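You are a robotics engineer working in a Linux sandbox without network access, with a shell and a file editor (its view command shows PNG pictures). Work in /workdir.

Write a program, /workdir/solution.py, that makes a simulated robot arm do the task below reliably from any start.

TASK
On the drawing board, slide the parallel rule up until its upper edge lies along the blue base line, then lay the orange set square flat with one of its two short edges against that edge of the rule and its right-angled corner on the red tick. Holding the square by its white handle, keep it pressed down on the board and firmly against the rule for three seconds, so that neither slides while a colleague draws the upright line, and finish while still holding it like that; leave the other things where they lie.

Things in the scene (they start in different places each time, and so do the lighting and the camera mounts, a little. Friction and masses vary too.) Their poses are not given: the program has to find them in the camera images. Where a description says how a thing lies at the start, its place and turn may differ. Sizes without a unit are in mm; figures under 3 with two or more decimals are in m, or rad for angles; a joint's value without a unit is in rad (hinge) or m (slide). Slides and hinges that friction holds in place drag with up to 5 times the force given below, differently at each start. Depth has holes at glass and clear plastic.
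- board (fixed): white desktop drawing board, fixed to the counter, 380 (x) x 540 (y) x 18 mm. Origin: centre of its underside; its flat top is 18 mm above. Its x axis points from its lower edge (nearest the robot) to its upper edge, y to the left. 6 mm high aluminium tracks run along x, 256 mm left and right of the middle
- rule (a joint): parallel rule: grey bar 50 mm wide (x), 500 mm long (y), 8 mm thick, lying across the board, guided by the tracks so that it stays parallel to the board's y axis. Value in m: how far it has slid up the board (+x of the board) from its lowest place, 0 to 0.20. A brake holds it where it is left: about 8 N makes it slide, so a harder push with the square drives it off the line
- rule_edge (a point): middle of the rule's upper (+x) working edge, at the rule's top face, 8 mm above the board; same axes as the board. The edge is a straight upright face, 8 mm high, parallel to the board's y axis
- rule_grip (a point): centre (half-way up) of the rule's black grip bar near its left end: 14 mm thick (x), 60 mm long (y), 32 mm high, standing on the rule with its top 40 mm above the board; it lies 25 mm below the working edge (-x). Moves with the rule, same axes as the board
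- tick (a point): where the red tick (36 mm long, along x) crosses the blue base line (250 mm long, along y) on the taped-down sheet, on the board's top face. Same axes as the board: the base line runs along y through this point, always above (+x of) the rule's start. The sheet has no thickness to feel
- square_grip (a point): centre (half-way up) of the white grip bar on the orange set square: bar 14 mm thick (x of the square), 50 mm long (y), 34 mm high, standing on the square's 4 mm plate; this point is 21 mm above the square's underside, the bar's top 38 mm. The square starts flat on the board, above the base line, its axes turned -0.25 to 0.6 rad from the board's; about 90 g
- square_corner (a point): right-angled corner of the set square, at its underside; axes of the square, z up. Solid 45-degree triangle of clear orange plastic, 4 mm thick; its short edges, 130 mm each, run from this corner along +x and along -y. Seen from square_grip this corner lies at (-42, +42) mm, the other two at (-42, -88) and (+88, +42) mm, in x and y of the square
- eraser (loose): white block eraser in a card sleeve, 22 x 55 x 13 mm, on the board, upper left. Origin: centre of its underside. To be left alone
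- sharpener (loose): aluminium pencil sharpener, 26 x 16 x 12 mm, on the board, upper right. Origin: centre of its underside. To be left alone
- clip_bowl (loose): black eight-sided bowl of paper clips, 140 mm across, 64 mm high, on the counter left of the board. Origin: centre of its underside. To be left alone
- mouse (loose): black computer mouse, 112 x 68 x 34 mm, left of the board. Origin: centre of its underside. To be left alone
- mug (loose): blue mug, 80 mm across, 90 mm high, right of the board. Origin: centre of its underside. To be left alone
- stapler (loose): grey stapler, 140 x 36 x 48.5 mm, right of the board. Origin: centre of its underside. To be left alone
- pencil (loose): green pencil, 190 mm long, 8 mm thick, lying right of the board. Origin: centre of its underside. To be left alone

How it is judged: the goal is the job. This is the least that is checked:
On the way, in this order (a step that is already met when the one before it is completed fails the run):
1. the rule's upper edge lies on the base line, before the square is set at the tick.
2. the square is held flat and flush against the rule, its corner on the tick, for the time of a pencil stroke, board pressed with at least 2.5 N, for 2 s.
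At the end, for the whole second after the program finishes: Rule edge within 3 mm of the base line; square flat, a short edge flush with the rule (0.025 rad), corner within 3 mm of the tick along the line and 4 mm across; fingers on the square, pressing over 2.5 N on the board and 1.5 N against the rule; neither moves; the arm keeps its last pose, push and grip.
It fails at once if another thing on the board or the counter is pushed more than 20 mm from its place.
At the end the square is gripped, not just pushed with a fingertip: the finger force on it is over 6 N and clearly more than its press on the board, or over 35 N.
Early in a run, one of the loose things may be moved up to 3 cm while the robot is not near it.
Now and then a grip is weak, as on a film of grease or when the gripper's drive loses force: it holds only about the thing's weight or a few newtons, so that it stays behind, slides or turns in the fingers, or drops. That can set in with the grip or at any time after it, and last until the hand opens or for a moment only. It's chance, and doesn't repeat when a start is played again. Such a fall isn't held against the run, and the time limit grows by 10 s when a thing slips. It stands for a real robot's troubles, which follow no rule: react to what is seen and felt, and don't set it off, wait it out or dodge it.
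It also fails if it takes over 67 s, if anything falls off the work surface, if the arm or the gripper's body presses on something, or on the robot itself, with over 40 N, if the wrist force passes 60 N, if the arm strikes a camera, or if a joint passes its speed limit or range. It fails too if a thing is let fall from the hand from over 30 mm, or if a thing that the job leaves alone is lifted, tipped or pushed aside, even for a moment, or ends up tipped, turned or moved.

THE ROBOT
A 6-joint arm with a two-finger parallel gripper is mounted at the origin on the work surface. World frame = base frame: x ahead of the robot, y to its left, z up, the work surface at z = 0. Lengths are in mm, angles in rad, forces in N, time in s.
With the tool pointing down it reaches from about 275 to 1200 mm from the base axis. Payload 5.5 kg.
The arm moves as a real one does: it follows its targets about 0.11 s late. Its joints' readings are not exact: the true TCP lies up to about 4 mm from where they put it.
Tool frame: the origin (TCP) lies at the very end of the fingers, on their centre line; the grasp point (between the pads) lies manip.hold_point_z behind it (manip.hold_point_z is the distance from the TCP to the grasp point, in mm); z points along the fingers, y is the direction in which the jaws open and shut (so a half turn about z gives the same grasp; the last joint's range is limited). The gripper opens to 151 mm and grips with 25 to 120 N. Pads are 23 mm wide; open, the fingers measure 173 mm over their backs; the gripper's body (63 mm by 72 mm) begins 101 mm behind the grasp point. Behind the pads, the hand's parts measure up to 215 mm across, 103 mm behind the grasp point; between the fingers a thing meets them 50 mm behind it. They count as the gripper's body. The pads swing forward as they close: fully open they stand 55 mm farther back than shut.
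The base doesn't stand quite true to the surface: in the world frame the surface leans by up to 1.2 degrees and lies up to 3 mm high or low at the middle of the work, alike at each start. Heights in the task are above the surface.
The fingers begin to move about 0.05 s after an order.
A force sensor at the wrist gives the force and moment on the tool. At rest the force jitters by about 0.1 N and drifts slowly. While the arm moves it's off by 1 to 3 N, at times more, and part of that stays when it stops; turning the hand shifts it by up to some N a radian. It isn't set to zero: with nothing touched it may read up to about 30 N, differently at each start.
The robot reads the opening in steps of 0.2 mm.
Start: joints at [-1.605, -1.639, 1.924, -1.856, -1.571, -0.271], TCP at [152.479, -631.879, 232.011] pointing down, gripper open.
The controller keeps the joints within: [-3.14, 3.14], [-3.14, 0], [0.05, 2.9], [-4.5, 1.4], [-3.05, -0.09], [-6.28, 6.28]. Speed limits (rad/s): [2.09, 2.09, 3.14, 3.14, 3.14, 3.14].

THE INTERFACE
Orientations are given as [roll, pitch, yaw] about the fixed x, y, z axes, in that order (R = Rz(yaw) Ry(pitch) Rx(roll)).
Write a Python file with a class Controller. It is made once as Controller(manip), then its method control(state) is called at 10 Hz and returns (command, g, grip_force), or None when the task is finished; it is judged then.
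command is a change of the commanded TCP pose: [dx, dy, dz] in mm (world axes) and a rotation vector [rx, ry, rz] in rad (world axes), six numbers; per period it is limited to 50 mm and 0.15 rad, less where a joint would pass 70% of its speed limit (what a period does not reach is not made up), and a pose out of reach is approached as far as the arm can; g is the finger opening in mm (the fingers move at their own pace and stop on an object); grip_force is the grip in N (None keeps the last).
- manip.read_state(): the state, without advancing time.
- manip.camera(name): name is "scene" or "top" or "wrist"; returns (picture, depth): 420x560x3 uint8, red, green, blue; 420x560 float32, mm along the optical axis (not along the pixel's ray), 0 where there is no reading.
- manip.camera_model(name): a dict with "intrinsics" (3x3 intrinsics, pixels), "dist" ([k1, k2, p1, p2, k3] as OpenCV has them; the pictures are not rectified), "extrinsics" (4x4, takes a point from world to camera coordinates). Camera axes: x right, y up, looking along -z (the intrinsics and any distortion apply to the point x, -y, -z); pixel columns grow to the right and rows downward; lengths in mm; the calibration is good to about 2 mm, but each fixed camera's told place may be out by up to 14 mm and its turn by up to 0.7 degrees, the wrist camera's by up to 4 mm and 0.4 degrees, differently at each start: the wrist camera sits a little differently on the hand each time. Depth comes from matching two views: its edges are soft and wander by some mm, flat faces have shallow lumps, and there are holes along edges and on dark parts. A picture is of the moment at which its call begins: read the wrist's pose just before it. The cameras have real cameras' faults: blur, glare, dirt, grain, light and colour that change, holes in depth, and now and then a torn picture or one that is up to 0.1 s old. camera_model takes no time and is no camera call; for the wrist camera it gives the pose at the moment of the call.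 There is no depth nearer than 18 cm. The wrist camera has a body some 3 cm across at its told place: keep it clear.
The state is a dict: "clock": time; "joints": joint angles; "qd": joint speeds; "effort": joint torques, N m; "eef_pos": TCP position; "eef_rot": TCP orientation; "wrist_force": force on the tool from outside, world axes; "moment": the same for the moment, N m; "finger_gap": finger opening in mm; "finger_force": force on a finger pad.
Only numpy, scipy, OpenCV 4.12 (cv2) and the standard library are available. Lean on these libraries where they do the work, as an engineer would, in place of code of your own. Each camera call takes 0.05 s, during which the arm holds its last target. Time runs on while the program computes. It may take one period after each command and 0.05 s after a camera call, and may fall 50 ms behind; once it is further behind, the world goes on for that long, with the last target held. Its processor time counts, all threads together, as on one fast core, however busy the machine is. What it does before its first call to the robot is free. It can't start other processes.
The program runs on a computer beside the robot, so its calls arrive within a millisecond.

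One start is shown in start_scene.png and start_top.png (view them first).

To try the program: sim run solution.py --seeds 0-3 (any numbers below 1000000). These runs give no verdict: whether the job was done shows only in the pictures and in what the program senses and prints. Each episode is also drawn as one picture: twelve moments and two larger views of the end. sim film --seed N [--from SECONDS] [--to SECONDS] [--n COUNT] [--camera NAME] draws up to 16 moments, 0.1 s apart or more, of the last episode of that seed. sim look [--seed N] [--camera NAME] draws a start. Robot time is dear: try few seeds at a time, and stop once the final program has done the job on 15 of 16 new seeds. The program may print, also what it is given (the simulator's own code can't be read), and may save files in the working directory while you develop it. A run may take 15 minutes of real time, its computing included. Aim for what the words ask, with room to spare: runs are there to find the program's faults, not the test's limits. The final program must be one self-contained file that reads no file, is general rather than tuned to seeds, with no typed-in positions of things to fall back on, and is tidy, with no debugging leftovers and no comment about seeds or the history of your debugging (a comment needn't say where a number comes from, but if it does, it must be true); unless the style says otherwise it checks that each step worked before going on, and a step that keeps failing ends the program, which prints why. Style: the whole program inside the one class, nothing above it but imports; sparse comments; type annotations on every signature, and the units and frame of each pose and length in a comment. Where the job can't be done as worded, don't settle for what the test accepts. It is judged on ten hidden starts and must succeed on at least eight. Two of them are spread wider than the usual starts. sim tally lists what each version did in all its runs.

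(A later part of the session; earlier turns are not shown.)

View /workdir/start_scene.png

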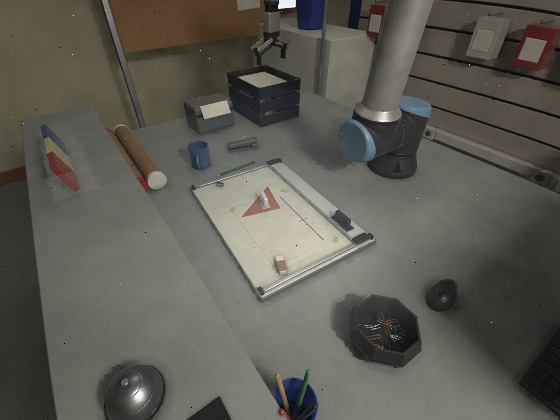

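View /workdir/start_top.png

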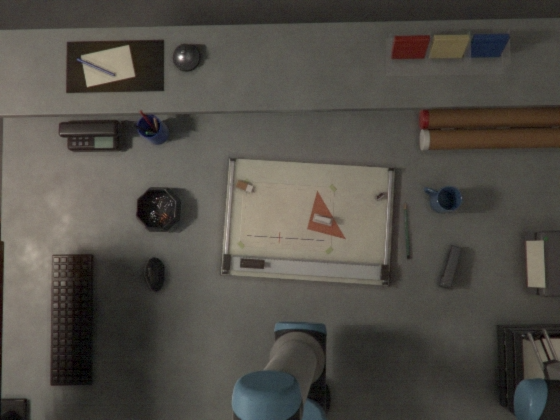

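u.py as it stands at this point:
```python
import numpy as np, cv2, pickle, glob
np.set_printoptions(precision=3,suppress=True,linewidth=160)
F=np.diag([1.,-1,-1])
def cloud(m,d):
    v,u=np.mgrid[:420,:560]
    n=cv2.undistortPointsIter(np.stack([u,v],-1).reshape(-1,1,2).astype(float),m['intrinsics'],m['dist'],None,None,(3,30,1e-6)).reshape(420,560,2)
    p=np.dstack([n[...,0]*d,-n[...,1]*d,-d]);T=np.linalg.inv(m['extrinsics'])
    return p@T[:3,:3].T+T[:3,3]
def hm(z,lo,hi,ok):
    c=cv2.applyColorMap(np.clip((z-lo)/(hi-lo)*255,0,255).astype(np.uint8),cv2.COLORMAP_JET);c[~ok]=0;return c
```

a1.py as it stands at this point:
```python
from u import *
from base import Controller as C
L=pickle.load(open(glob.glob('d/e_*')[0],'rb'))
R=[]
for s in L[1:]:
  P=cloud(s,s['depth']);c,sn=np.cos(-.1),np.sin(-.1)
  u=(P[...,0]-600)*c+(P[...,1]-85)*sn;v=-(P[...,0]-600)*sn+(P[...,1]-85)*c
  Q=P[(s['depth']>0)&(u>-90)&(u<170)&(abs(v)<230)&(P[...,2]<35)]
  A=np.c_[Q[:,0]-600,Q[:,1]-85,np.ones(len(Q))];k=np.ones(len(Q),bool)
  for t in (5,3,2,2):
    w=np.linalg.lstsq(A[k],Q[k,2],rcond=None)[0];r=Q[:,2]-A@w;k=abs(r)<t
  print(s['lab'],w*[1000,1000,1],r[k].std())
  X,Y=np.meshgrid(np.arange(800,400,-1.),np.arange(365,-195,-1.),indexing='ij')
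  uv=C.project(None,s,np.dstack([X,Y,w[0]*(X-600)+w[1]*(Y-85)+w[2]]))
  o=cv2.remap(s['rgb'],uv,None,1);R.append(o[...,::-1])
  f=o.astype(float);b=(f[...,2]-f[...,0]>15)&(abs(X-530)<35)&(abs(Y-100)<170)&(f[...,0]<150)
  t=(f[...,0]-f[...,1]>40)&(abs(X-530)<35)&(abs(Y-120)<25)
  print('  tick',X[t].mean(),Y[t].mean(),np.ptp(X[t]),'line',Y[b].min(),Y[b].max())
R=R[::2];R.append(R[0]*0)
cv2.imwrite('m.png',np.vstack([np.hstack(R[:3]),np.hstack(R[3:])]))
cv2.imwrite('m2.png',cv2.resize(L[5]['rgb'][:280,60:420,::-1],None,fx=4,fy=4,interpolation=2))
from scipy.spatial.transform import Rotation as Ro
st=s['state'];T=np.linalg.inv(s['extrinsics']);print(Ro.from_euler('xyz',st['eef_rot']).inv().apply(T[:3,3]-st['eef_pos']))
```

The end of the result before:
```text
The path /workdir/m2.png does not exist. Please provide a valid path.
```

```bash
cd /workdir; sed -i "s/b=(f\[...,2\]-f\[...,0\]>15)/b=(f[...,2]-f[...,0]>8)/; s/abs(X-530)<35/abs(X-550)<35/g; s/^  print('  tick'/  if b.any() and t.any(): print('  tick'/" a1.py; python3 a1.py
```

View /workdir/m.png

View /workdir/m2.png

```text
a [  2.777 -19.603  12.338] 0.8742118567626704
  tick 533.0 117.75 2.0 line 172.0 269.0
a [  3.027 -19.572  12.328] 0.8776416430089575
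  tick 532.8 117.8 3.0 line 172.0 269.0
b [  2.212 -20.877  12.903] 0.8092098793799943
  tick 534.6091954022988 117.35632183908046 33.0 line -22.0 179.0
b [  2.201 -21.394  12.86 ] 0.8168328575420325
  tick 534.6091954022988 117.35632183908046 33.0 line -24.0 180.0
c [  3.41  -22.543  13.22 ] 0.77883110254109
  tick 533.2212389380531 117.19469026548673 34.0 line 71.0 220.0
c [  3.624 -22.409  13.207] 0.7780056253453644
  tick 533.2782608695652 117.21739130434783 34.0 line 71.0 220.0
d [  6.734 -23.335  12.482] 0.8240850548643728
  tick 531.7777777777778 113.61111111111111 32.0 line 41.0 180.0
d [  6.589 -23.157  12.463] 0.8236939676229851
  tick 531.629213483146 113.6067415730337 32.0 line 41.0 179.0
e [  8.565 -20.361  12.576] 0.8121360602820036
  tick 535.1009174311927 112.21100917431193 33.0 line 63.0 215.0
e [  8.049 -20.553  12.61 ] 0.806981422381779
  tick 535.183486238532 112.20183486238533 33.0 line 103.0 215.0
[  93.442    3.996 -222.31 ]
```

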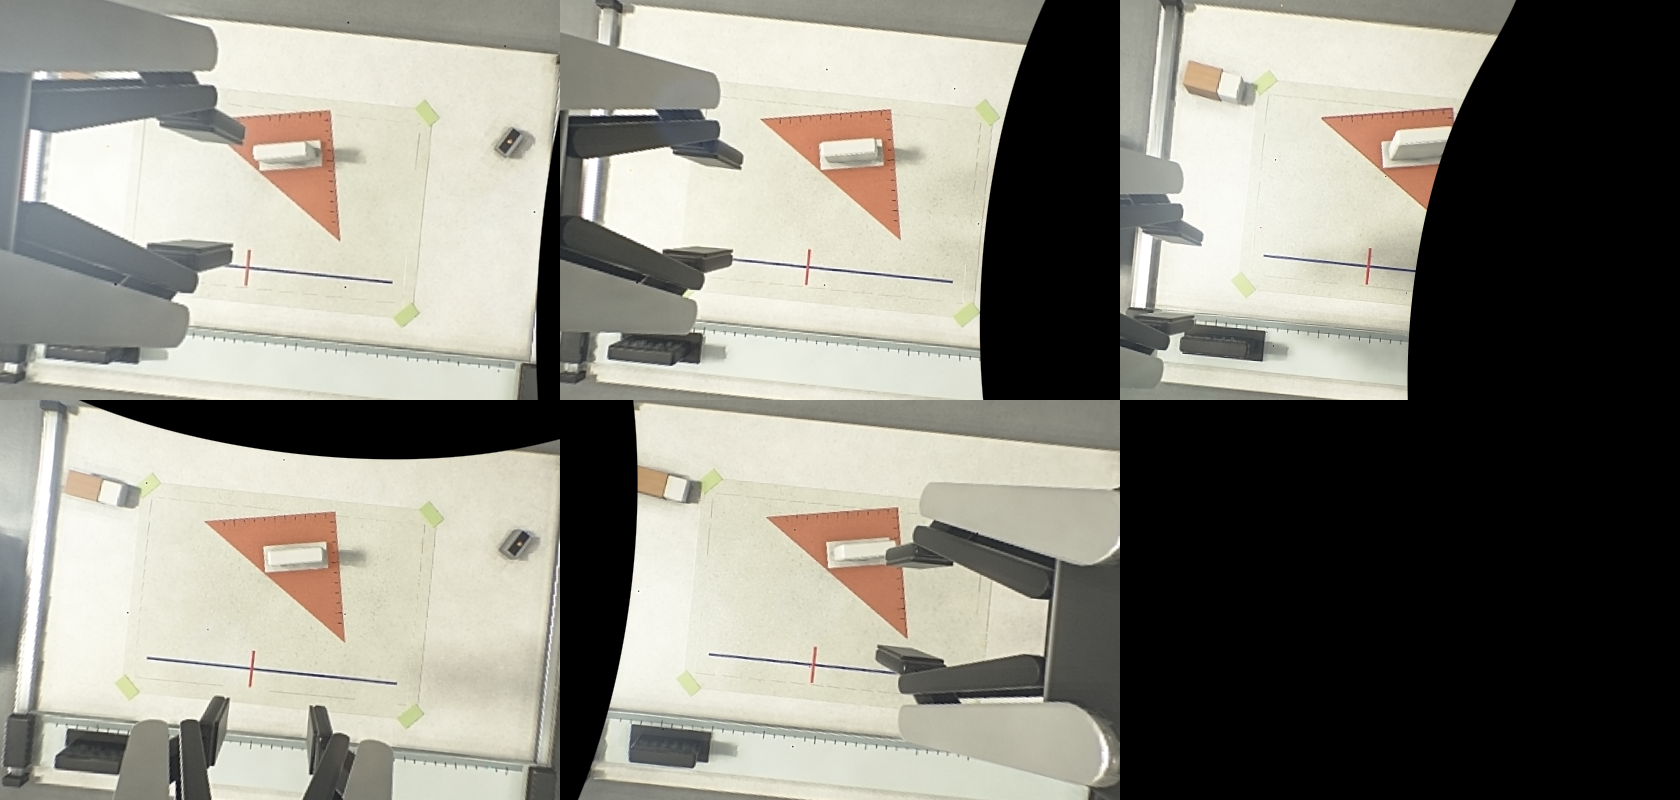

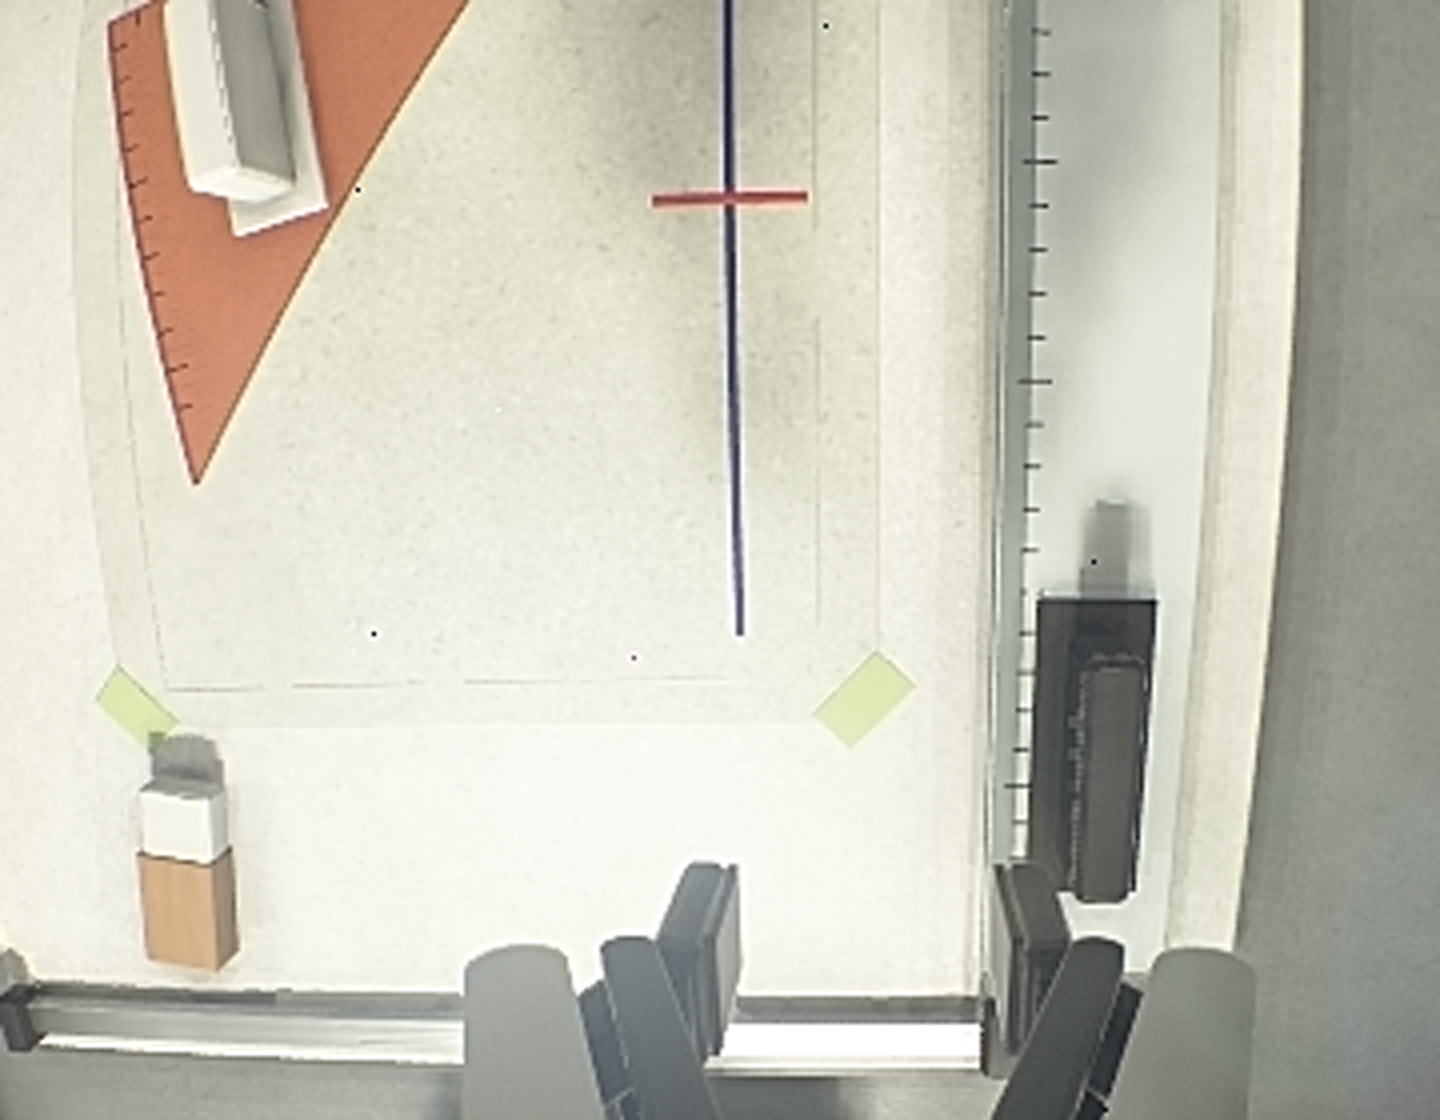

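```bash
cd /workdir; cat > solution.py <<'E'
from typing import Any, Callable, Generator, Iterator, Optional, Sequence

import cv2
import numpy as np
from scipy import ndimage
from scipy.optimize import least_squares
from scipy.spatial import cKDTree
from scipy.spatial.transform import Rotation


class Controller:
    """Slides the rule onto the base line, then holds the set square against it at the tick.

    Units: mm, rad, N, s. Unless marked otherwise, everything is in the board frame: origin
    near the middle of the board's top face, x up the board, y to the left, z out of it.
    A hand pose is the TCP's [x, y, z, tilt about x, tilt about y, yaw]; a square pose is
    [x, y, yaw] of its grip.
    """

    class Failed(Exception):
        """A step did not work."""

    class Slipped(Failed):
        """A thing is not, or no longer, held as it should be."""

    BOARD_HALF = (190.0, 260.0)  # mm, board frame: half size of the white face
    BOARD_TOP = 18.0  # mm above the counter
    TRIANGLE = np.array([[-42.0, 42.0], [-42.0, -88.0], [88.0, 42.0]])  # mm, square frame
    PLATE = 4.0  # mm, thickness of the square
    BAR = 14.0  # mm, thickness of both grip bars
    GRIP_TO_EDGE = 25.0  # mm along board x, from the rule's grip to its working edge
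    FOOT_TOP = 10.0  # mm above the board: the black foot of the rule's grip
    TICK_HALF = 18.0  # mm along board x
    OPEN = 44.0  # mm between the pads
    HOVER_Z, RULE_Z, SQUARE_Z = 70.0, 20.0, 14.0  # mm, TCP above the board
    LIFT = 19.0  # mm, underside of the carried square above the board
    TRIES = 4

    def __init__(self, manip: Any) -> None:
        self.manip = manip
        self.state = manip.read_state()
        self.origin = np.zeros(3)  # mm, world frame: origin of the board frame
        self.axes = Rotation.identity()  # board axes in the world frame
        self.flip = Rotation.from_euler("x", np.pi)
        turn = Rotation.from_euler("xyz", self.state["eef_rot"]) * self.flip
        self.pose = np.r_[self.state["eef_pos"], turn.as_euler("XYZ")]  # commanded hand pose
        self.gap, self.squeeze = float(self.state["finger_gap"]), 60.0  # mm, N
        self.bias = np.zeros(6)  # N and N m, world axes
        self.obstacles = np.empty((0, 2))  # mm, board frame
        self.job = self.run()

    def control(self, state: dict) -> Optional[tuple]:
        self.state = state
        place, turn = self.world_pose()
        try:
            next(self.job)
        except StopIteration:
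            return None
        except self.Failed as error:
            print(f"Stopped: {error}")
            return None
        new_place, new_turn = self.world_pose()
        return np.r_[new_place - place, (new_turn * turn.inv()).as_rotvec()], self.gap, self.squeeze

    # The job

    def run(self) -> Generator:
        self.rebase(*(yield from self.look(self.find_board, "top")))
        yield from self.move(self.pose + [0, 0, 30, 0, 0, 0])
        self.gap = self.OPEN
        yield from self.move(self.hand([-60, -25], 190, 0), speed=400)
        yield from self.wait(2)
        self.rebase(*(yield from self.look(self.find_frame)))
        tick, grip, square = yield from self.clear_the_line()
        tick, grip, drag = yield from self.set_rule(tick, grip)
        yield from self.set_square(square, tick, grip, drag)
        print("Done: the square is held against the rule at the tick.")

    def clear_the_line(self) -> Generator:
        """Returns the tick, the rule's grip and the square once the rule's way is free."""
        for _ in range(self.TRIES):
            yield from self.move(self.hand([-60, -25], 190, 0))
            yield from self.wait(2)
            line, square = yield from self.look(lambda v: (self.find_line(v), self.find_square(v)))
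            if self.corners(square)[:, 0].min() > line[0] + self.TICK_HALF + 5:
                tick, grip = yield from self.look(
                    lambda v: (self.find_tick(v, line[:2], 170), self.find_grip(v, [line[0] - 110, 150], 100)))
                return np.array([line[0], tick[1]]), grip, square
            try:
                square = yield from self.pick_square(square, np.pi)
                spot = self.parking_spot(square, line[0])
                yield from self.carry([self.hand(spot, self.pose[2], self.pose[5])])
            except self.Slipped as error:
                print(f"Trying again: {error}")
            yield from self.put_down()
        raise self.Failed("the square could not be moved out of the rule's way")

    def set_rule(self, tick: np.ndarray, grip: np.ndarray) -> Generator:
        """Returns the tick, the rule's grip (mm, board frame) and the brake's drag (N)."""
        drag = 0.0
        for _ in range(self.TRIES):
            yield from self.move(self.hand(grip + [0, 40], self.HOVER_Z, -np.pi / 2))
            yield from self.wait(2)
            grip = yield from self.look(lambda v: self.find_grip(v, grip, 60))
            try:
                yield from self.grasp(self.hand(grip, self.RULE_Z, -np.pi / 2), 100)
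                drag = max(drag, (yield from self.slide_rule(tick[0])))
            except self.Slipped as error:
                print(f"Trying again: {error}")
            grip = self.pose[:2].copy()
            yield from self.release()
            yield from self.move(self.hand(tick + [0, 60], self.HOVER_Z, -np.pi / 2))
            yield from self.wait(2)
            top, y, foot = yield from self.look(lambda v: self.find_tick(v, tick, 20))
            tick = np.array([top - self.TICK_HALF, y])
            # Seen from straight above, a rule that is on the line hides just half of the tick.
            if abs(foot - tick[0]) < 1.5:
                return tick, grip, drag
            print(f"Trying again: the rule is {foot - tick[0]:+.1f} mm off the line")
        raise self.Failed("the rule could not be set on the base line")

    def slide_rule(self, line_x: float) -> Generator:
        """Brings the held rule's edge to line_x (mm, board frame); returns the drag (N)."""
        drags = [0.0]
        for short in (8.0, 0.0, 0.0, 0.0):  # mm; the line is still in sight at the first stop
            edge = yield from self.look(self.find_held_edge)
            if line_x - edge > 6:
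                line = yield from self.look(lambda v: self.find_line(v, (max(edge + 1, line_x - 12), line_x + 12)))
                line_x = line[0]
            way = line_x - short - edge
            if abs(way) < 0.4 or (short and way < 0):
                if short:
                    continue
                break
            start = self.pose[0]
            for share in [*self.ramp(abs(way) / 60, 0.4), 1, 1]:
                self.pose[0] = start + share * way
                self.give([0, 1, 1])
                yield
                self.check_grip()
                if np.linalg.norm(self.wrench()[:3]) > 52:
                    raise self.Slipped("the rule jams")
                drags.append(abs(self.wrench()[0]))
        return float(np.median(drags))

    def set_square(self, square: np.ndarray, tick: np.ndarray, grip: np.ndarray, drag: float) -> Generator:
        self.obstacles = np.vstack([self.obstacles, grip + [[7, -30], [7, 0], [7, 30]]])
        near = tick - self.TRIANGLE[0] + [10, -10]  # mm, board frame: off the rule, tick in sight
        for _ in range(self.TRIES):
            try:
                square = yield from self.pick_square(square, 2 * np.pi)
                z = self.pose[2]
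                path = [self.hand(near, z, np.pi / 2)]
                if abs(path[0][5] - self.pose[5]) > 0.15:
                    spot = self.turning_spot(square[:2], near, tick[0])
                    path[:0] = [self.hand(spot, z, self.pose[5]), self.hand(spot, z, np.pi / 2)]
                yield from self.carry(path)
                yield from self.seat_square(tick, float(np.clip(0.5 * drag, 4.0, 8.0)))
                return
            except self.Slipped as error:
                print(f"Trying again: {error}")
            square = self.square_in_hand()
            yield from self.put_down()
        raise self.Failed("the square could not be held at the tick")

    def pick_square(self, square: np.ndarray, period: float) -> Generator:
        """Lifts the square and returns where it lay; a period of pi allows either way round."""
        yaw = self.nearest_yaw(square[2] + np.pi / 2, period)
        back = 50 * np.array([np.cos(yaw), np.sin(yaw)])  # mm, board frame: keeps the fingers out of sight
        yield from self.move(self.hand(square[:2] - back, self.HOVER_Z + 10, yaw))
        yield from self.wait(2)
        square = yield from self.look(self.find_square)
        yaw = self.nearest_yaw(square[2] + np.pi / 2, period)
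        yield from self.grasp(self.hand(square[:2], self.SQUARE_Z, yaw), 70)
        before = yield from self.look(self.find_held_square)
        yield from self.carry([self.pose + [0, 0, self.LIFT, 0, 0, 0]])
        yield from self.wait(2)
        after = yield from self.look(lambda v: self.find_held_square(v, self.LIFT))
        if np.linalg.norm(after[:2] - before[:2]) > 2:
            raise self.Slipped("the square did not come up with the hand")
        return square

    def carry(self, path: Sequence[np.ndarray]) -> Generator:
        for goal in path:  # hand poses
            for _ in self.move(goal, speed=180):
                yield
                self.check_grip()

    def put_down(self) -> Generator:
        self.tare()
        while self.pose[2] > self.SQUARE_Z + 0.5 and self.wrench()[2] < 6:
            self.pose[2] -= np.clip((self.pose[2] - self.SQUARE_Z) / 2, 0.5, 4)
            yield
        yield from self.release()

    def seat_square(self, tick: np.ndarray, push: float) -> Generator:
        yield from self.carry([self.hand(self.pose[:2], self.SQUARE_Z + 2.5, np.pi / 2)])
        yield from self.wait(3)
        self.tare()
        while self.wrench()[2] < 10:
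            self.pose[2] -= 0.15
            yield
        yield from self.wait(6)
        while self.wrench()[2] > 2:
            self.pose[2] += 0.05
            yield
        yield from self.wait(3)
        square, mark = yield from self.look(lambda v: (self.find_held_square(v), self.find_tick(v, tick, 20)))
        corner = square[:2] + self.TRIANGLE[0]
        yield from self.carry([self.pose + [mark[2] + 2.5 - corner[0], mark[1] - corner[1], 0, 0, 0, -square[2]]])
        yield from self.wait(3)
        for _ in range(50):
            if self.wrench()[0] > push:
                break
            self.pose[0] -= 0.15
            yield
        yield from self.wait(6)
        while self.wrench()[2] < 7:
            self.pose[2] -= 0.05
            yield
        yield from self.wait(20)
        yield from self.look(self.find_held_square)

    # Free places

    def corners(self, square: np.ndarray) -> np.ndarray:
        """The square's corners (mm, board frame), the right-angled one first."""
        c, s = np.cos(square[2]), np.sin(square[2])
        return square[:2] + self.TRIANGLE @ np.array([[c, s], [-s, c]])

    def clearance(self, points: np.ndarray) -> np.ndarray:
        """Distance (mm) from points in the board frame to the nearest obstacle or board edge."""
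        rim = (self.BOARD_HALF - np.abs(points)).min(-1)
        return np.minimum(rim, cKDTree(self.obstacles).query(points)[0])

    def parking_spot(self, square: np.ndarray, line_x: float) -> np.ndarray:
        """Nearest place (mm, board frame) for the grip with the square well above the line."""
        corners = self.corners(square)
        outline = np.linspace(corners, np.roll(corners, 1, 0), 12).reshape(-1, 2)
        least = line_x + self.TICK_HALF + 15 - corners[:, 0].min()
        shifts = self.grid((least, least + 30), (-120, 120), 10).reshape(-1, 2)
        room = self.clearance(outline + shifts[:, None]).min(1)
        cost = np.linalg.norm(shifts, axis=1) + 10 * np.maximum(0, 40 - room)
        return square[:2] + shifts[cost.argmin()]

    def turning_spot(self, start: np.ndarray, goal: np.ndarray, line_x: float) -> np.ndarray:
        """Place (mm, board frame) on the way where the square can turn over bare board."""
        sweep = np.linalg.norm(self.TRIANGLE, axis=1).max()
        spots = self.grid((line_x + sweep + 8, line_x + sweep + 70), (-150, 150), 5).reshape(-1, 2)
        cost = 1.1 * np.linalg.norm(spots - start, axis=1) + np.linalg.norm(spots - goal, axis=1)
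        return spots[(cost + 10 * np.maximum(0, sweep + 20 - self.clearance(spots))).argmin()]

    # Arm and hand

    def world_pose(self) -> tuple[np.ndarray, Rotation]:
        """Commanded TCP place (mm) and orientation in the world frame."""
        turn = self.axes * Rotation.from_euler("XYZ", self.pose[3:]) * self.flip
        return self.origin + self.axes.apply(self.pose[:3]), turn

    def rebase(self, origin: np.ndarray, axes: Rotation) -> None:
        """Takes a new board frame (mm, world frame) without moving the hand."""
        place, turn = self.world_pose()
        self.origin, self.axes = origin, axes
        self.pose = np.r_[axes.inv().apply(place - origin), (axes.inv() * turn * self.flip).as_euler("XYZ")]

    def nearest_yaw(self, yaw: float, period: float = 2 * np.pi) -> float:
        """The nearest equivalent yaw (rad, board frame) within the last joint's range."""
        turns = (yaw - self.pose[5]) % period + period * np.arange(-2, 2)
        turns = turns[np.abs(self.state["joints"][5] - turns) < 5.8]
        return self.pose[5] + turns[np.abs(turns).argmin()]

    def hand(self, xy: Sequence[float], z: float, yaw: float) -> np.ndarray:
        """Hand pose (mm, rad, board frame) pointing straight at the board."""
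        return np.array([xy[0], xy[1], z, 0.0, 0.0, self.nearest_yaw(yaw)])

    def square_in_hand(self) -> np.ndarray:
        """Square pose (mm, rad, board frame) when held with its right angle towards the camera."""
        return np.r_[self.pose[:2], self.pose[5] - np.pi / 2]

    @staticmethod
    def ramp(cruise: float, blend: float) -> np.ndarray:
        """Share of the way after each period: cruise s at full speed, eased over blend s."""
        speed = np.convolve(np.ones(max(1, int(np.ceil(10 * cruise)))), np.hanning(round(10 * blend) + 2)[1:-1])
        return np.cumsum(speed) / speed.sum()

    def move(self, goal: np.ndarray, speed: float = 300.0) -> Iterator[None]:
        """Straight move to a hand pose at up to speed mm/s."""
        start, way = self.pose.copy(), goal - self.pose
        cruise = max(np.linalg.norm(way[:3]) / speed, np.linalg.norm(way[3:]) / 1.4)
        for share in self.ramp(cruise, 0.5 if cruise > 0.3 else 0.3):
            self.pose = start + share * way
            yield

    @staticmethod
    def wait(periods: int) -> Iterator[None]:
        for _ in range(periods):
            yield

    def tare(self) -> None:
        self.bias = np.r_[self.state["wrist_force"], self.state["moment"]]

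    def wrench(self) -> np.ndarray:
        """Force (N) and moment (N m) on the tool since the last tare, board axes."""
        raw = np.r_[self.state["wrist_force"], self.state["moment"]] - self.bias
        return self.axes.inv().apply(raw.reshape(2, 3)).ravel()

    def give(self, along: Sequence[float]) -> None:
        """Yields a little to the force along the chosen board axes."""
        self.pose[:3] += np.clip(0.005 * self.wrench()[:3], -0.5, 0.5) * along

    def grasp(self, goal: np.ndarray, squeeze: float) -> Generator:
        """Comes down over a grip bar to a hand pose and closes on it with squeeze N."""
        yield from self.move(np.r_[goal[:2], 50, goal[3:]])
        self.tare()
        for _ in self.move(goal, speed=70):
            yield
            if self.wrench()[2] > 12:
                raise self.Slipped("the fingers met something on the way down")
        yield
        self.tare()
        self.squeeze = 25.0
        for self.gap in (28.0, 24.0, 21.0, 18.0, 15.0, 12.0, 0.0):
            self.give([1, 1, 1])
            yield
        self.squeeze = squeeze
        for _ in range(3):
            self.give([1, 1, 1])
            yield
        self.check_grip()

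    def check_grip(self) -> None:
        if abs(self.state["finger_gap"] - self.BAR) > 4 or self.state["finger_force"] < 15:
            raise self.Slipped("the grip is lost or weak")

    def release(self) -> Generator:
        self.gap = self.OPEN
        yield from self.wait(3)
        yield from self.move(np.r_[self.pose[:2], 58, self.pose[3:]])

    # Pictures

    def look(self, find: Callable[[dict], Any], camera: str = "wrist") -> Generator:
        """Returns what find makes of the pictures, once two of them agree."""
        seen, error = [], self.Failed("the pictures do not agree")
        for _ in range(8):
            try:
                found = find(self.capture(camera))
                flat = np.hstack([p.as_rotvec() if isinstance(p, Rotation) else p for p in found] if isinstance(found, tuple) else [found])
                if any(np.abs(flat - other).max() < (11 if camera == "top" else 1.5) for other in seen):
                    return found
                seen.append(flat)
            except self.Failed as failure:
                error = failure
            yield
        raise error

    def capture(self, camera: str) -> dict:
        view = dict(self.manip.camera_model(camera))
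        view["picture"], view["depth"] = self.manip.camera(camera)
        return self.prepare(view, camera)

    def prepare(self, view: dict, camera: str) -> dict:
        to_camera = np.diag([1.0, -1.0, -1.0]) @ view["extrinsics"][:3]
        view["R"] = to_camera[:, :3] @ self.axes.as_matrix()  # board frame to OpenCV's camera frame
        view["t"] = to_camera @ np.r_[self.origin, 1.0]  # mm
        view["eye"] = -view["R"].T @ view["t"]  # mm, board frame
        view["plane"] = np.zeros(3)  # the board as this view has it: z = plane . (x, y, 1)
        if camera == "wrist":
            self.fit_plane(view)
        return view

    def fit_plane(self, view: dict) -> None:
        depth = cv2.medianBlur(view["depth"], 5)
        rows, cols = np.mgrid[2:depth.shape[0] // 2:4, 2:depth.shape[1]:4].reshape(2, -1)
        rays = cv2.undistortPointsIter(np.c_[cols, rows].astype(float)[:, None], view["intrinsics"], view["dist"],
                                       None, None, (cv2.TERM_CRITERIA_COUNT, 15, 0))[:, 0]
        reading = depth[rows, cols]
        points = ((np.c_[rays, np.ones(len(rays))] * reading[:, None] - view["t"]) @ view["R"])[reading > 0]
        terms = np.c_[points[:, :2], np.ones(len(points))]
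        inside = (np.abs(points[:, :2]) < np.subtract(self.BOARD_HALF, 30)).all(1)
        if inside.sum() < 300:
            raise self.Failed("the wrist camera has no depth on the board")
        plane = np.array([0, 0, np.median(points[inside, 2])])
        for band in (6, 4, 3, 2, 2):  # mm
            flat = inside & (np.abs(points[:, 2] - terms @ plane) < band)
            plane = np.linalg.lstsq(terms[flat], points[flat, 2], rcond=None)[0]
        height = points[:, 2] - terms @ plane
        view["plane"], view["raised"] = plane, points[(height > 6) & (height < 25), :2]

    @staticmethod
    def grid(xs: Sequence[float], ys: Sequence[float], step: float) -> np.ndarray:
        """Points (mm, board frame) over the given ranges; x runs down the rows."""
        return np.stack(np.meshgrid(np.arange(*xs, step), np.arange(*ys, step), indexing="ij"), -1).astype(float)

    def sample(self, view: dict, xy: np.ndarray, height: Any = 0.0) -> np.ndarray:
        """Colours at points (mm, board frame) at a height above the board; black out of sight."""
        z = xy @ view["plane"][:2] + view["plane"][2] + height
        seen = np.dstack([xy, z]) @ view["R"].T + view["t"]
        x, y = seen[..., 0] / seen[..., 2], seen[..., 1] / seen[..., 2]
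        k1, k2, p1, p2, k3 = view["dist"]
        r = x * x + y * y
        scale = 1 + r * (k1 + r * (k2 + r * k3)) + 2 * (p1 * y + p2 * x)
        lens = view["intrinsics"]
        pixels = np.dstack([x * scale + p2 * r, y * scale + p1 * r]) * lens.diagonal()[:2] + lens[:2, 2]
        return cv2.remap(view["picture"].astype(np.float32), pixels.astype(np.float32), None, cv2.INTER_LINEAR)

    def balanced(self, view: dict, xy: np.ndarray, height: Any = 0.0) -> np.ndarray:
        """Like sample, with the colours scaled so that the board is 1."""
        board = self.sample(view, self.grid((-100, 160), (-220, 220), 8)).reshape(-1, 3)
        light = board.sum(1)
        white = np.median(board[light >= np.median(light[light > 0])], axis=0)
        return self.sample(view, xy, height) / white

    def find_board(self, view: dict) -> tuple[np.ndarray, Rotation]:
        """Rough board frame (mm, world frame): a bright rectangle of the board's size."""
        xy = self.grid((150, 1100), (-700, 700), 5)
        light = np.log(self.sample(view, xy, self.BOARD_TOP).max(2) + 20)
        offsets = self.grid((-320, 321), (-360, 361), 5)
        best = (-np.inf, 0.0, 0.0, 0.0)
        for yaw in np.arange(-0.6, 0.61, 0.04):
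            c, s = np.cos(yaw), np.sin(yaw)
            beyond = (np.abs(offsets @ np.array([[c, -s], [s, c]])) - self.BOARD_HALF).max(2)
            inner, outer = (beyond < 0) & (beyond > -40), (beyond > 0) & (beyond < 30)
            score = cv2.filter2D(light, -1, (inner / inner.sum() - outer / outer.sum()).astype(np.float32))
            best = max(best, (score.max(), *xy.reshape(-1, 2)[score.argmax()], yaw))
        if best[0] < 0.1:
            raise self.Failed("the drawing board is not in sight")
        return np.array([best[1], best[2], self.BOARD_TOP]), Rotation.from_euler("z", best[3])

    def find_frame(self, view: dict) -> tuple[np.ndarray, Rotation]:
        """Board frame (mm, world frame) trued to the board's face and to the base line."""
        a, b, c = view["plane"]
        turn = Rotation.from_euler("XYZ", [b, -a, self.find_line(view)[2]])
        return self.origin + self.axes.apply([0, 0, c]), self.axes * turn

    def find_line(self, view: dict, xs: Sequence[float] = (-160, 140)) -> np.ndarray:
        """A point [x, y] (mm, board frame) of the base line, sought within xs, and its turn (rad)."""
        xy = self.grid((xs[0] - 5, xs[1] + 5), (-230, 230), 1)
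        colour = self.balanced(view, xy)
        across = np.ones((9, 1), np.uint8)
        dark = cv2.morphologyEx(colour[..., 0], cv2.MORPH_BLACKHAT, across)
        blue = cv2.blur((colour[..., 2] - colour[..., 0]) / (colour[..., 2] + 0.1), (5, 1))
        ink = (dark > 0.15) & (cv2.morphologyEx(blue, cv2.MORPH_TOPHAT, np.ones((15, 1), np.uint8)) > 0.08)
        ink &= (dark + colour[..., 0] > 0.55) & (xy[..., 0] > xs[0]) & (xy[..., 0] < xs[1])
        (x, y), weight = xy[ink].T, (dark * np.maximum(blue, 0.01))[ink]
        if len(x) < 30:
            raise self.Failed("the base line is not in sight")
        best = (0.0, 0.0, 0.0)
        for slope in np.arange(-0.1, 0.1, 0.005):
            votes, bins = np.histogram(x - slope * y, np.arange(-250, 250), weights=weight)
            votes = ndimage.gaussian_filter1d(votes, 1)
            best = max(best, (votes.max(), slope, bins[votes.argmax()] + 0.5))
        fit = best[1:]
        for _ in range(3):
            on = np.abs(x - np.polyval(fit, y)) < 2.5
            if on.sum() < 30:
                raise self.Failed("the base line is not in sight")
            fit = np.polyfit(y[on], x[on], 1, w=np.sqrt(dark[ink][on]))
        middle = np.round(np.median(y[on]) / 20) * 20
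        return np.array([np.polyval(fit, middle), middle, -np.arctan(fit[0])])

    def find_tick(self, view: dict, near: Sequence[float], reach: float) -> np.ndarray:
        """The red tick within reach of near: upper end's x, y, lowest x in sight (mm, board frame)."""
        xy = self.grid((near[0] - 32, near[0] + 32), (near[1] - reach, near[1] + reach), 0.5)
        colour = self.balanced(view, xy)
        red = cv2.morphologyEx(self.redness(colour), cv2.MORPH_TOPHAT, np.ones((1, 19), np.uint8))
        across = ndimage.gaussian_filter1d(np.median(red[np.abs(xy[:, 0, 0] - near[0] - 9) < 9], axis=0), 1)
        column = int(across.argmax())
        if across[column] < 0.08:
            raise self.Failed("the red tick is not in sight")
        along = red[:, max(column - 2, 0):column + 3].mean(1)
        row = int(ndimage.uniform_filter1d(along, 24).argmax())
        along = ndimage.grey_closing(along, 11)
        foot, top = self.span(xy[:, 0, 0], along, row, across[column] / 2)
        return np.array([top, np.mean(self.span(xy[0, :, 1], across, column, across[column] / 2)), foot])

    def span(self, places: np.ndarray, profile: np.ndarray, peak: int, level: float) -> tuple[float, float]:
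        """The places (mm) on both sides of the peak at which the profile falls to the level."""
        low = np.flatnonzero(profile < level)
        if profile[peak] < level or not (low < peak).any() or not (low > peak).any():
            raise self.Failed("a mark has no clear outline")
        a, b = low[low < peak][-1], low[low > peak][0]
        return (np.interp(level, profile[[a, a + 1]], places[[a, a + 1]]),
                np.interp(level, profile[[b, b - 1]], places[[b, b - 1]]))

    @staticmethod
    def redness(colour: np.ndarray) -> np.ndarray:
        return (colour[..., 0] - colour[..., 1]) / np.maximum(colour[..., 0], 0.4)

    def find_grip(self, view: dict, near: Sequence[float], reach: float) -> np.ndarray:
        """Middle [x, y] (mm, board frame) of the rule's black grip, within reach of near."""
        xy = self.grid((near[0] - reach, near[0] + reach), (near[1] - reach - 30, near[1] + reach + 30), 1)
        light = self.balanced(view, xy, self.FOOT_TOP).mean(2)
        inner = cv2.blur(light, (71, 27))
        flank, end = cv2.blur(light, (71, 7)), cv2.blur(light, (9, 27))
        around = [ndimage.shift(flank, (d, 0), order=0) for d in (-28, 28)]
        around += [ndimage.shift(end, (0, d), order=0) for d in (-52, 52)]
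        score = (np.min(around, axis=0) + np.mean(around, axis=0)) / 2 - inner
        peak = np.unravel_index(score.argmax(), score.shape)
        black = (light < inner[peak] + score[peak] / 3) & (np.abs(xy - xy[peak]) < [28, 52]).all(2)
        if score[peak] < 0.15 or black.sum() < 1200:
            raise self.Failed("the rule's grip is not in sight")
        return xy[black].mean(0)

    def find_held_edge(self, view: dict) -> float:
        """x (mm, board frame) of the held rule's edge, from the foot of its grip."""
        x, y = self.pose[:2]
        xy = self.grid((x - 32, x + 32), (y - 33, y - 20), 0.25)
        slope = ndimage.gaussian_filter1d(np.median(self.balanced(view, xy, self.FOOT_TOP).mean(2), axis=1), 3, order=1)
        xs = xy[:, 0, 0]
        lower = xs[np.where(np.abs(xs - x + 16) < 7, slope, 0).argmin()]
        upper = xs[np.where(np.abs(xs - lower - 32) < 4, slope, 0).argmax()]
        return (lower + upper) / 2 + self.GRIP_TO_EDGE

    def find_square(self, view: dict) -> np.ndarray:
        """Pose (mm, rad, board frame) of the square lying in full view; notes the things near it."""
        xy = self.grid((-190, 220), (-270, 270), 1.5)
        red = self.redness(self.balanced(view, xy, self.PLATE))
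        level = max(0.06, np.sort(red, axis=None)[-1500] / 2)
        orange = cv2.morphologyEx((red > level).astype(np.uint8), cv2.MORPH_OPEN, np.ones((4, 4), np.uint8))
        labels, count = ndimage.label(cv2.dilate(orange, np.ones((3, 3), np.uint8)))
        if not count:
            raise self.Failed("the set square is not in sight")
        blob = (labels == 1 + np.bincount(labels.ravel())[1:].argmax()) & (orange > 0)
        tips = cv2.minEnclosingTriangle(xy[blob].astype(np.float32)[:, None])[1][:, 0].astype(float)
        middle = tips.mean(0)
        inward = middle - tips[np.linalg.norm(tips - middle, axis=1).argmin()]
        square = self.fit_square(view, np.r_[middle, np.arctan2(inward[1], inward[0]) + np.pi / 4], 0.0)
        if square is None:
            raise self.Failed("the set square's outline is not clear")
        others = view["raised"][np.linalg.norm(view["raised"] - square[:2], axis=1) > 50]
        self.obstacles = np.unique(np.vstack([self.obstacles, 4 * np.round(others / 4)]), axis=0)
        return square

    def find_held_square(self, view: dict, height: float = 0.0) -> np.ndarray:
        """Pose (mm, rad, board frame) of the square in the hand, height mm above the board."""
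        for turn in (0.0, np.pi):
            square = self.fit_square(view, self.square_in_hand() + [0, 0, turn], height)
            if square is not None:
                return square
        raise self.Slipped("the square does not sit in the fingers as it should")

    def fit_square(self, view: dict, square: np.ndarray, height: float) -> Optional[np.ndarray]:
        """Refines a square pose on the orange outline; height (mm) is that of its underside."""
        side = np.repeat(np.arange(3), 40)
        share = np.tile(np.linspace(0.05, 0.92, 40), 3)[:, None]

        def edges(pose: np.ndarray) -> tuple[np.ndarray, np.ndarray]:
            corners = self.corners(pose)
            run = (np.roll(corners, -1, 0) - corners)[side]
            return corners[side] + share * run, run[:, ::-1] * [1, -1] / np.linalg.norm(run, axis=1)[:, None]

        def misfit(pose: np.ndarray) -> np.ndarray:
            on_edge, outward = edges(pose)
            return ((found - on_edge) * outward).sum(1)[clear]

        for reach in (14, 5):  # mm to each side of an edge
            points, normals = edges(square)
            steps = np.arange(-reach, reach + 0.1, 0.25)
            # A side that faces the camera shows its lower edge, any other its upper edge.
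            hidden = ((view["eye"][:2] - points) * normals).sum(1) < 0
            colour = self.balanced(view, points[:, None] + steps[:, None] * normals[:, None],
                                   height + self.PLATE * hidden[:, None])
            red = self.redness(colour)
            at = ndimage.gaussian_filter1d(red, 4, axis=1, order=1).argmin(1)
            rows, inner, outer = np.arange(len(at)), np.maximum(at - 12, 0), np.minimum(at + 12, len(steps) - 1)
            clear = (red[rows, inner] > 0.08) & (red[rows, outer] < 0.4 * red[rows, inner])
            clear &= colour[rows, outer, 1] > colour[rows, inner, 1]
            found = points + steps[at, None] * normals
            if clear.sum() < 30:
                return None
            fit = least_squares(misfit, square, loss="soft_l1", f_scale=0.3, x_scale=[1, 1, 0.02])
            square = fit.x
        good = np.bincount(side[clear][np.abs(fit.fun) < 1.5], minlength=3)
        if good.sum() < 0.6 * clear.sum() or np.sort(good)[1] < 6:
            return None
        return np.r_[square[:2], (square[2] + np.pi) % (2 * np.pi) - np.pi]
E
cat > dbg_tail.py <<'E'

import pickle, sys
Base=Controller
class Controller(Base):
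    def __init__(s,m):
        np.set_printoptions(precision=2,suppress=True,linewidth=200)
        s.log=[];s.tr=[];s.depth_=0
        super().__init__(m)
        s.tag=int(abs(m.camera_model('top')['extrinsics'][:3,3]).sum()*1000)%10**6
        for n in dir(Base):
            if n.startswith('find_'): setattr(s,n,s.wrap(n,getattr(s,n)))
    def wrap(s,n,f):
        def g(v,*a):
            try: r=f(v,*a)
            except Exception as e:
                s.tr.append('  #%d %s FAIL %r'%(len(s.log)-1,n,e));s.log[-1]['calls'].append((n,a,None));print(s.tr[-1]);raise
            t=r if not isinstance(r,tuple) else np.hstack([p.as_rotvec() if isinstance(p,Rotation) else p for p in r])
            s.log[-1]['calls'].append((n,a,t))
            s.tr.append('  #%d %s %s plane %s'%(len(s.log)-1,n,np.array2string(np.array(t),precision=3),v['plane']*[1000,1000,1]));return r
        return g
    def capture(s,c):
        v=super().capture(c)
        s.log.append(dict(view=v,cam=c,pose=s.pose.copy(),origin=s.origin,axes=s.axes.as_rotvec(),t=s.state['clock'],calls=[]));return v
    def where(s):
        g=s.job;o=[]
        while g is not None and hasattr(g,'gi_code'): o.append(g.gi_code.co_name);g=g.gi_yieldfrom
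        return '/'.join(o[1:])
    def control(s,st):
        r=None
        try:
            r=super().control(st)
            p=s.axes.inv().apply(st['eef_pos']-s.origin)
            s.tr.append(('%.2f %s cmd'+' %.2f'*3+' tilt %.1f %.1f yaw %.3f at'+' %.2f'*3+' F'+' %.1f'*3+' M'+' %.2f'*3+' gap %.1f ff %.0f')%(st['clock'],s.where(),*(s.pose*[1,1,1,1000,1000,1]),*p,*s.wrench(),st['finger_gap'],st['finger_force']))
            return r
        finally:
            if r is None:
                print('tag',s.tag,s.tr[-1])
                open('d/t_%d.txt'%s.tag,'w').write('\n'.join(s.tr)+'\n')
                for l in s.log:
                    if 'depth' in l['view']: l['view']['depth']=l['view']['depth']
                pickle.dump(s.log,open('d/r_%d.pkl'%s.tag,'wb'))
E
cat > go.sh <<'E'
cat solution.py dbg_tail.py > dbg.py; sim run dbg.py --seeds $1 | tee out.txt
awk '/^seed [0-9]+:/{s=$2;sub(":","",s)} /^ *tag/{system("mv d/t_"$2".txt d/T"s".txt; mv d/r_"$2".pkl d/R"s".pkl")}' out.txt
E
cat > a2.py <<'E'
from u import *
import time
from solution import *
L=pickle.load(open(glob.glob('d/e_*')[0],'rb'))
class M:
    def read_state(s): return L[0]['state']
c=Controller(M())
def V(i):
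    s=L[i];return c.prepare(dict(s,picture=s['rgb']),s['name'])
def T(f,*a):
    t=time.time()
    try:r=f(*a)
    except c.Failed as e:r=e
    print(f.__name__,r,round(time.time()-t,3));return r
c.rebase(*T(c.find_board,V(0)))
c.rebase(*T(c.find_frame,V(7)))
for i in range(1,11):
    v=V(i);print(L[i]['lab'],v['plane']);l=T(c.find_line,v);T(c.find_square,v);T(c.find_tick,v,l[:2],170);T(c.find_grip,v,[l[0]-110,150],100)
E
python3 a2.py; df -h . | tail -1
```

```text
find_board (array([600.,  85.,  18.]), Rotation.from_matrix(array([[ 0.997,  0.08 ,  0.   ],
                            [-0.08 ,  0.997, -0.   ],
                            [-0.   ,  0.   ,  1.   ]]))) 0.128
find_frame (array([600.  ,  85.  ,  12.49]), Rotation.from_matrix(array([[ 0.995,  0.103, -0.007],
                            [-0.102,  0.994,  0.023],
                            [ 0.009, -0.022,  1.   ]]))) 0.031
a [-0.004  0.004 -0.125]
find_line [-70.312 -60.      0.001] 0.018
find_square [45.123 -6.765 -2.965] 0.018
find_tick [-52.752  25.81  -87.525] 0.007
find_grip [-163.855  168.243] 0.008
a [-0.003  0.004 -0.165]
find_line [-70.319 -60.      0.002] 0.015
find_square [45.141 -6.747 -2.965] 0.019
find_tick [-52.841  25.846 -87.581] 0.008
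find_grip [-163.845  168.274] 0.008
b [-0.004  0.002  0.333]
find_line [-69.708 -20.      0.001] 0.015
find_square [45.828 -6.997 -2.965] 0.018
find_tick [-52.049  25.484 -87.267] 0.007
find_grip [-161.744  159.698] 0.008
b [-0.004  0.001  0.305]
find_line [-69.709 -20.      0.001] 0.015
find_square [45.842 -6.983 -2.965] 0.018
find_tick [-52.098  25.493 -87.278] 0.007
find_grip [-161.806  159.783] 0.008
c [-0.003  0.001  0.679]
find_line [-68.883  60.      0.002] 0.015
find_square [46.47  -7.692 -2.966] 0.02
find_tick [-50.777  25.092 -86.918] 0.007
find_grip [-156.427  161.232] 0.009
c [-0.003  0.001  0.668]
find_line [-68.88   60.      0.002] 0.015
find_square [46.471 -7.729 -2.966] 0.021
find_tick [-50.766  25.086 -86.935] 0.008
find_grip [-156.414  161.227] 0.009
d [-0. -0. -0.]
find_line [-70.952  -0.      0.   ] 0.016
find_square [ 44.618 -11.063  -2.965] 0.02
find_tick [-53.172  21.441 -88.483] 0.008
find_grip [-164.176  165.783] 0.009
d [-0.     0.    -0.022]
find_line [-70.952  -0.      0.   ] 0.015
find_square [ 44.613 -11.056  -2.965] 0.02
find_tick [-53.133  21.441 -88.475] 0.009
find_grip [-164.177  165.783] 0.009
e [0.002 0.002 0.143]
find_line [-66.934  40.      0.001] 0.015
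find_square the set square's outline is not clear 0.017
find_tick [-49.05   20.192 -84.661] 0.008
find_grip [-157.913  153.627] 0.009
e [0.002 0.002 0.155]
find_line [-66.93   40.      0.001] 0.015
find_square the set square's outline is not clear 0.017
find_tick [-49.046  20.2   -84.637] 0.008
find_grip [-157.867  153.579] 0.009
/dev/vda        252G  1.6G   80G   2% /
```

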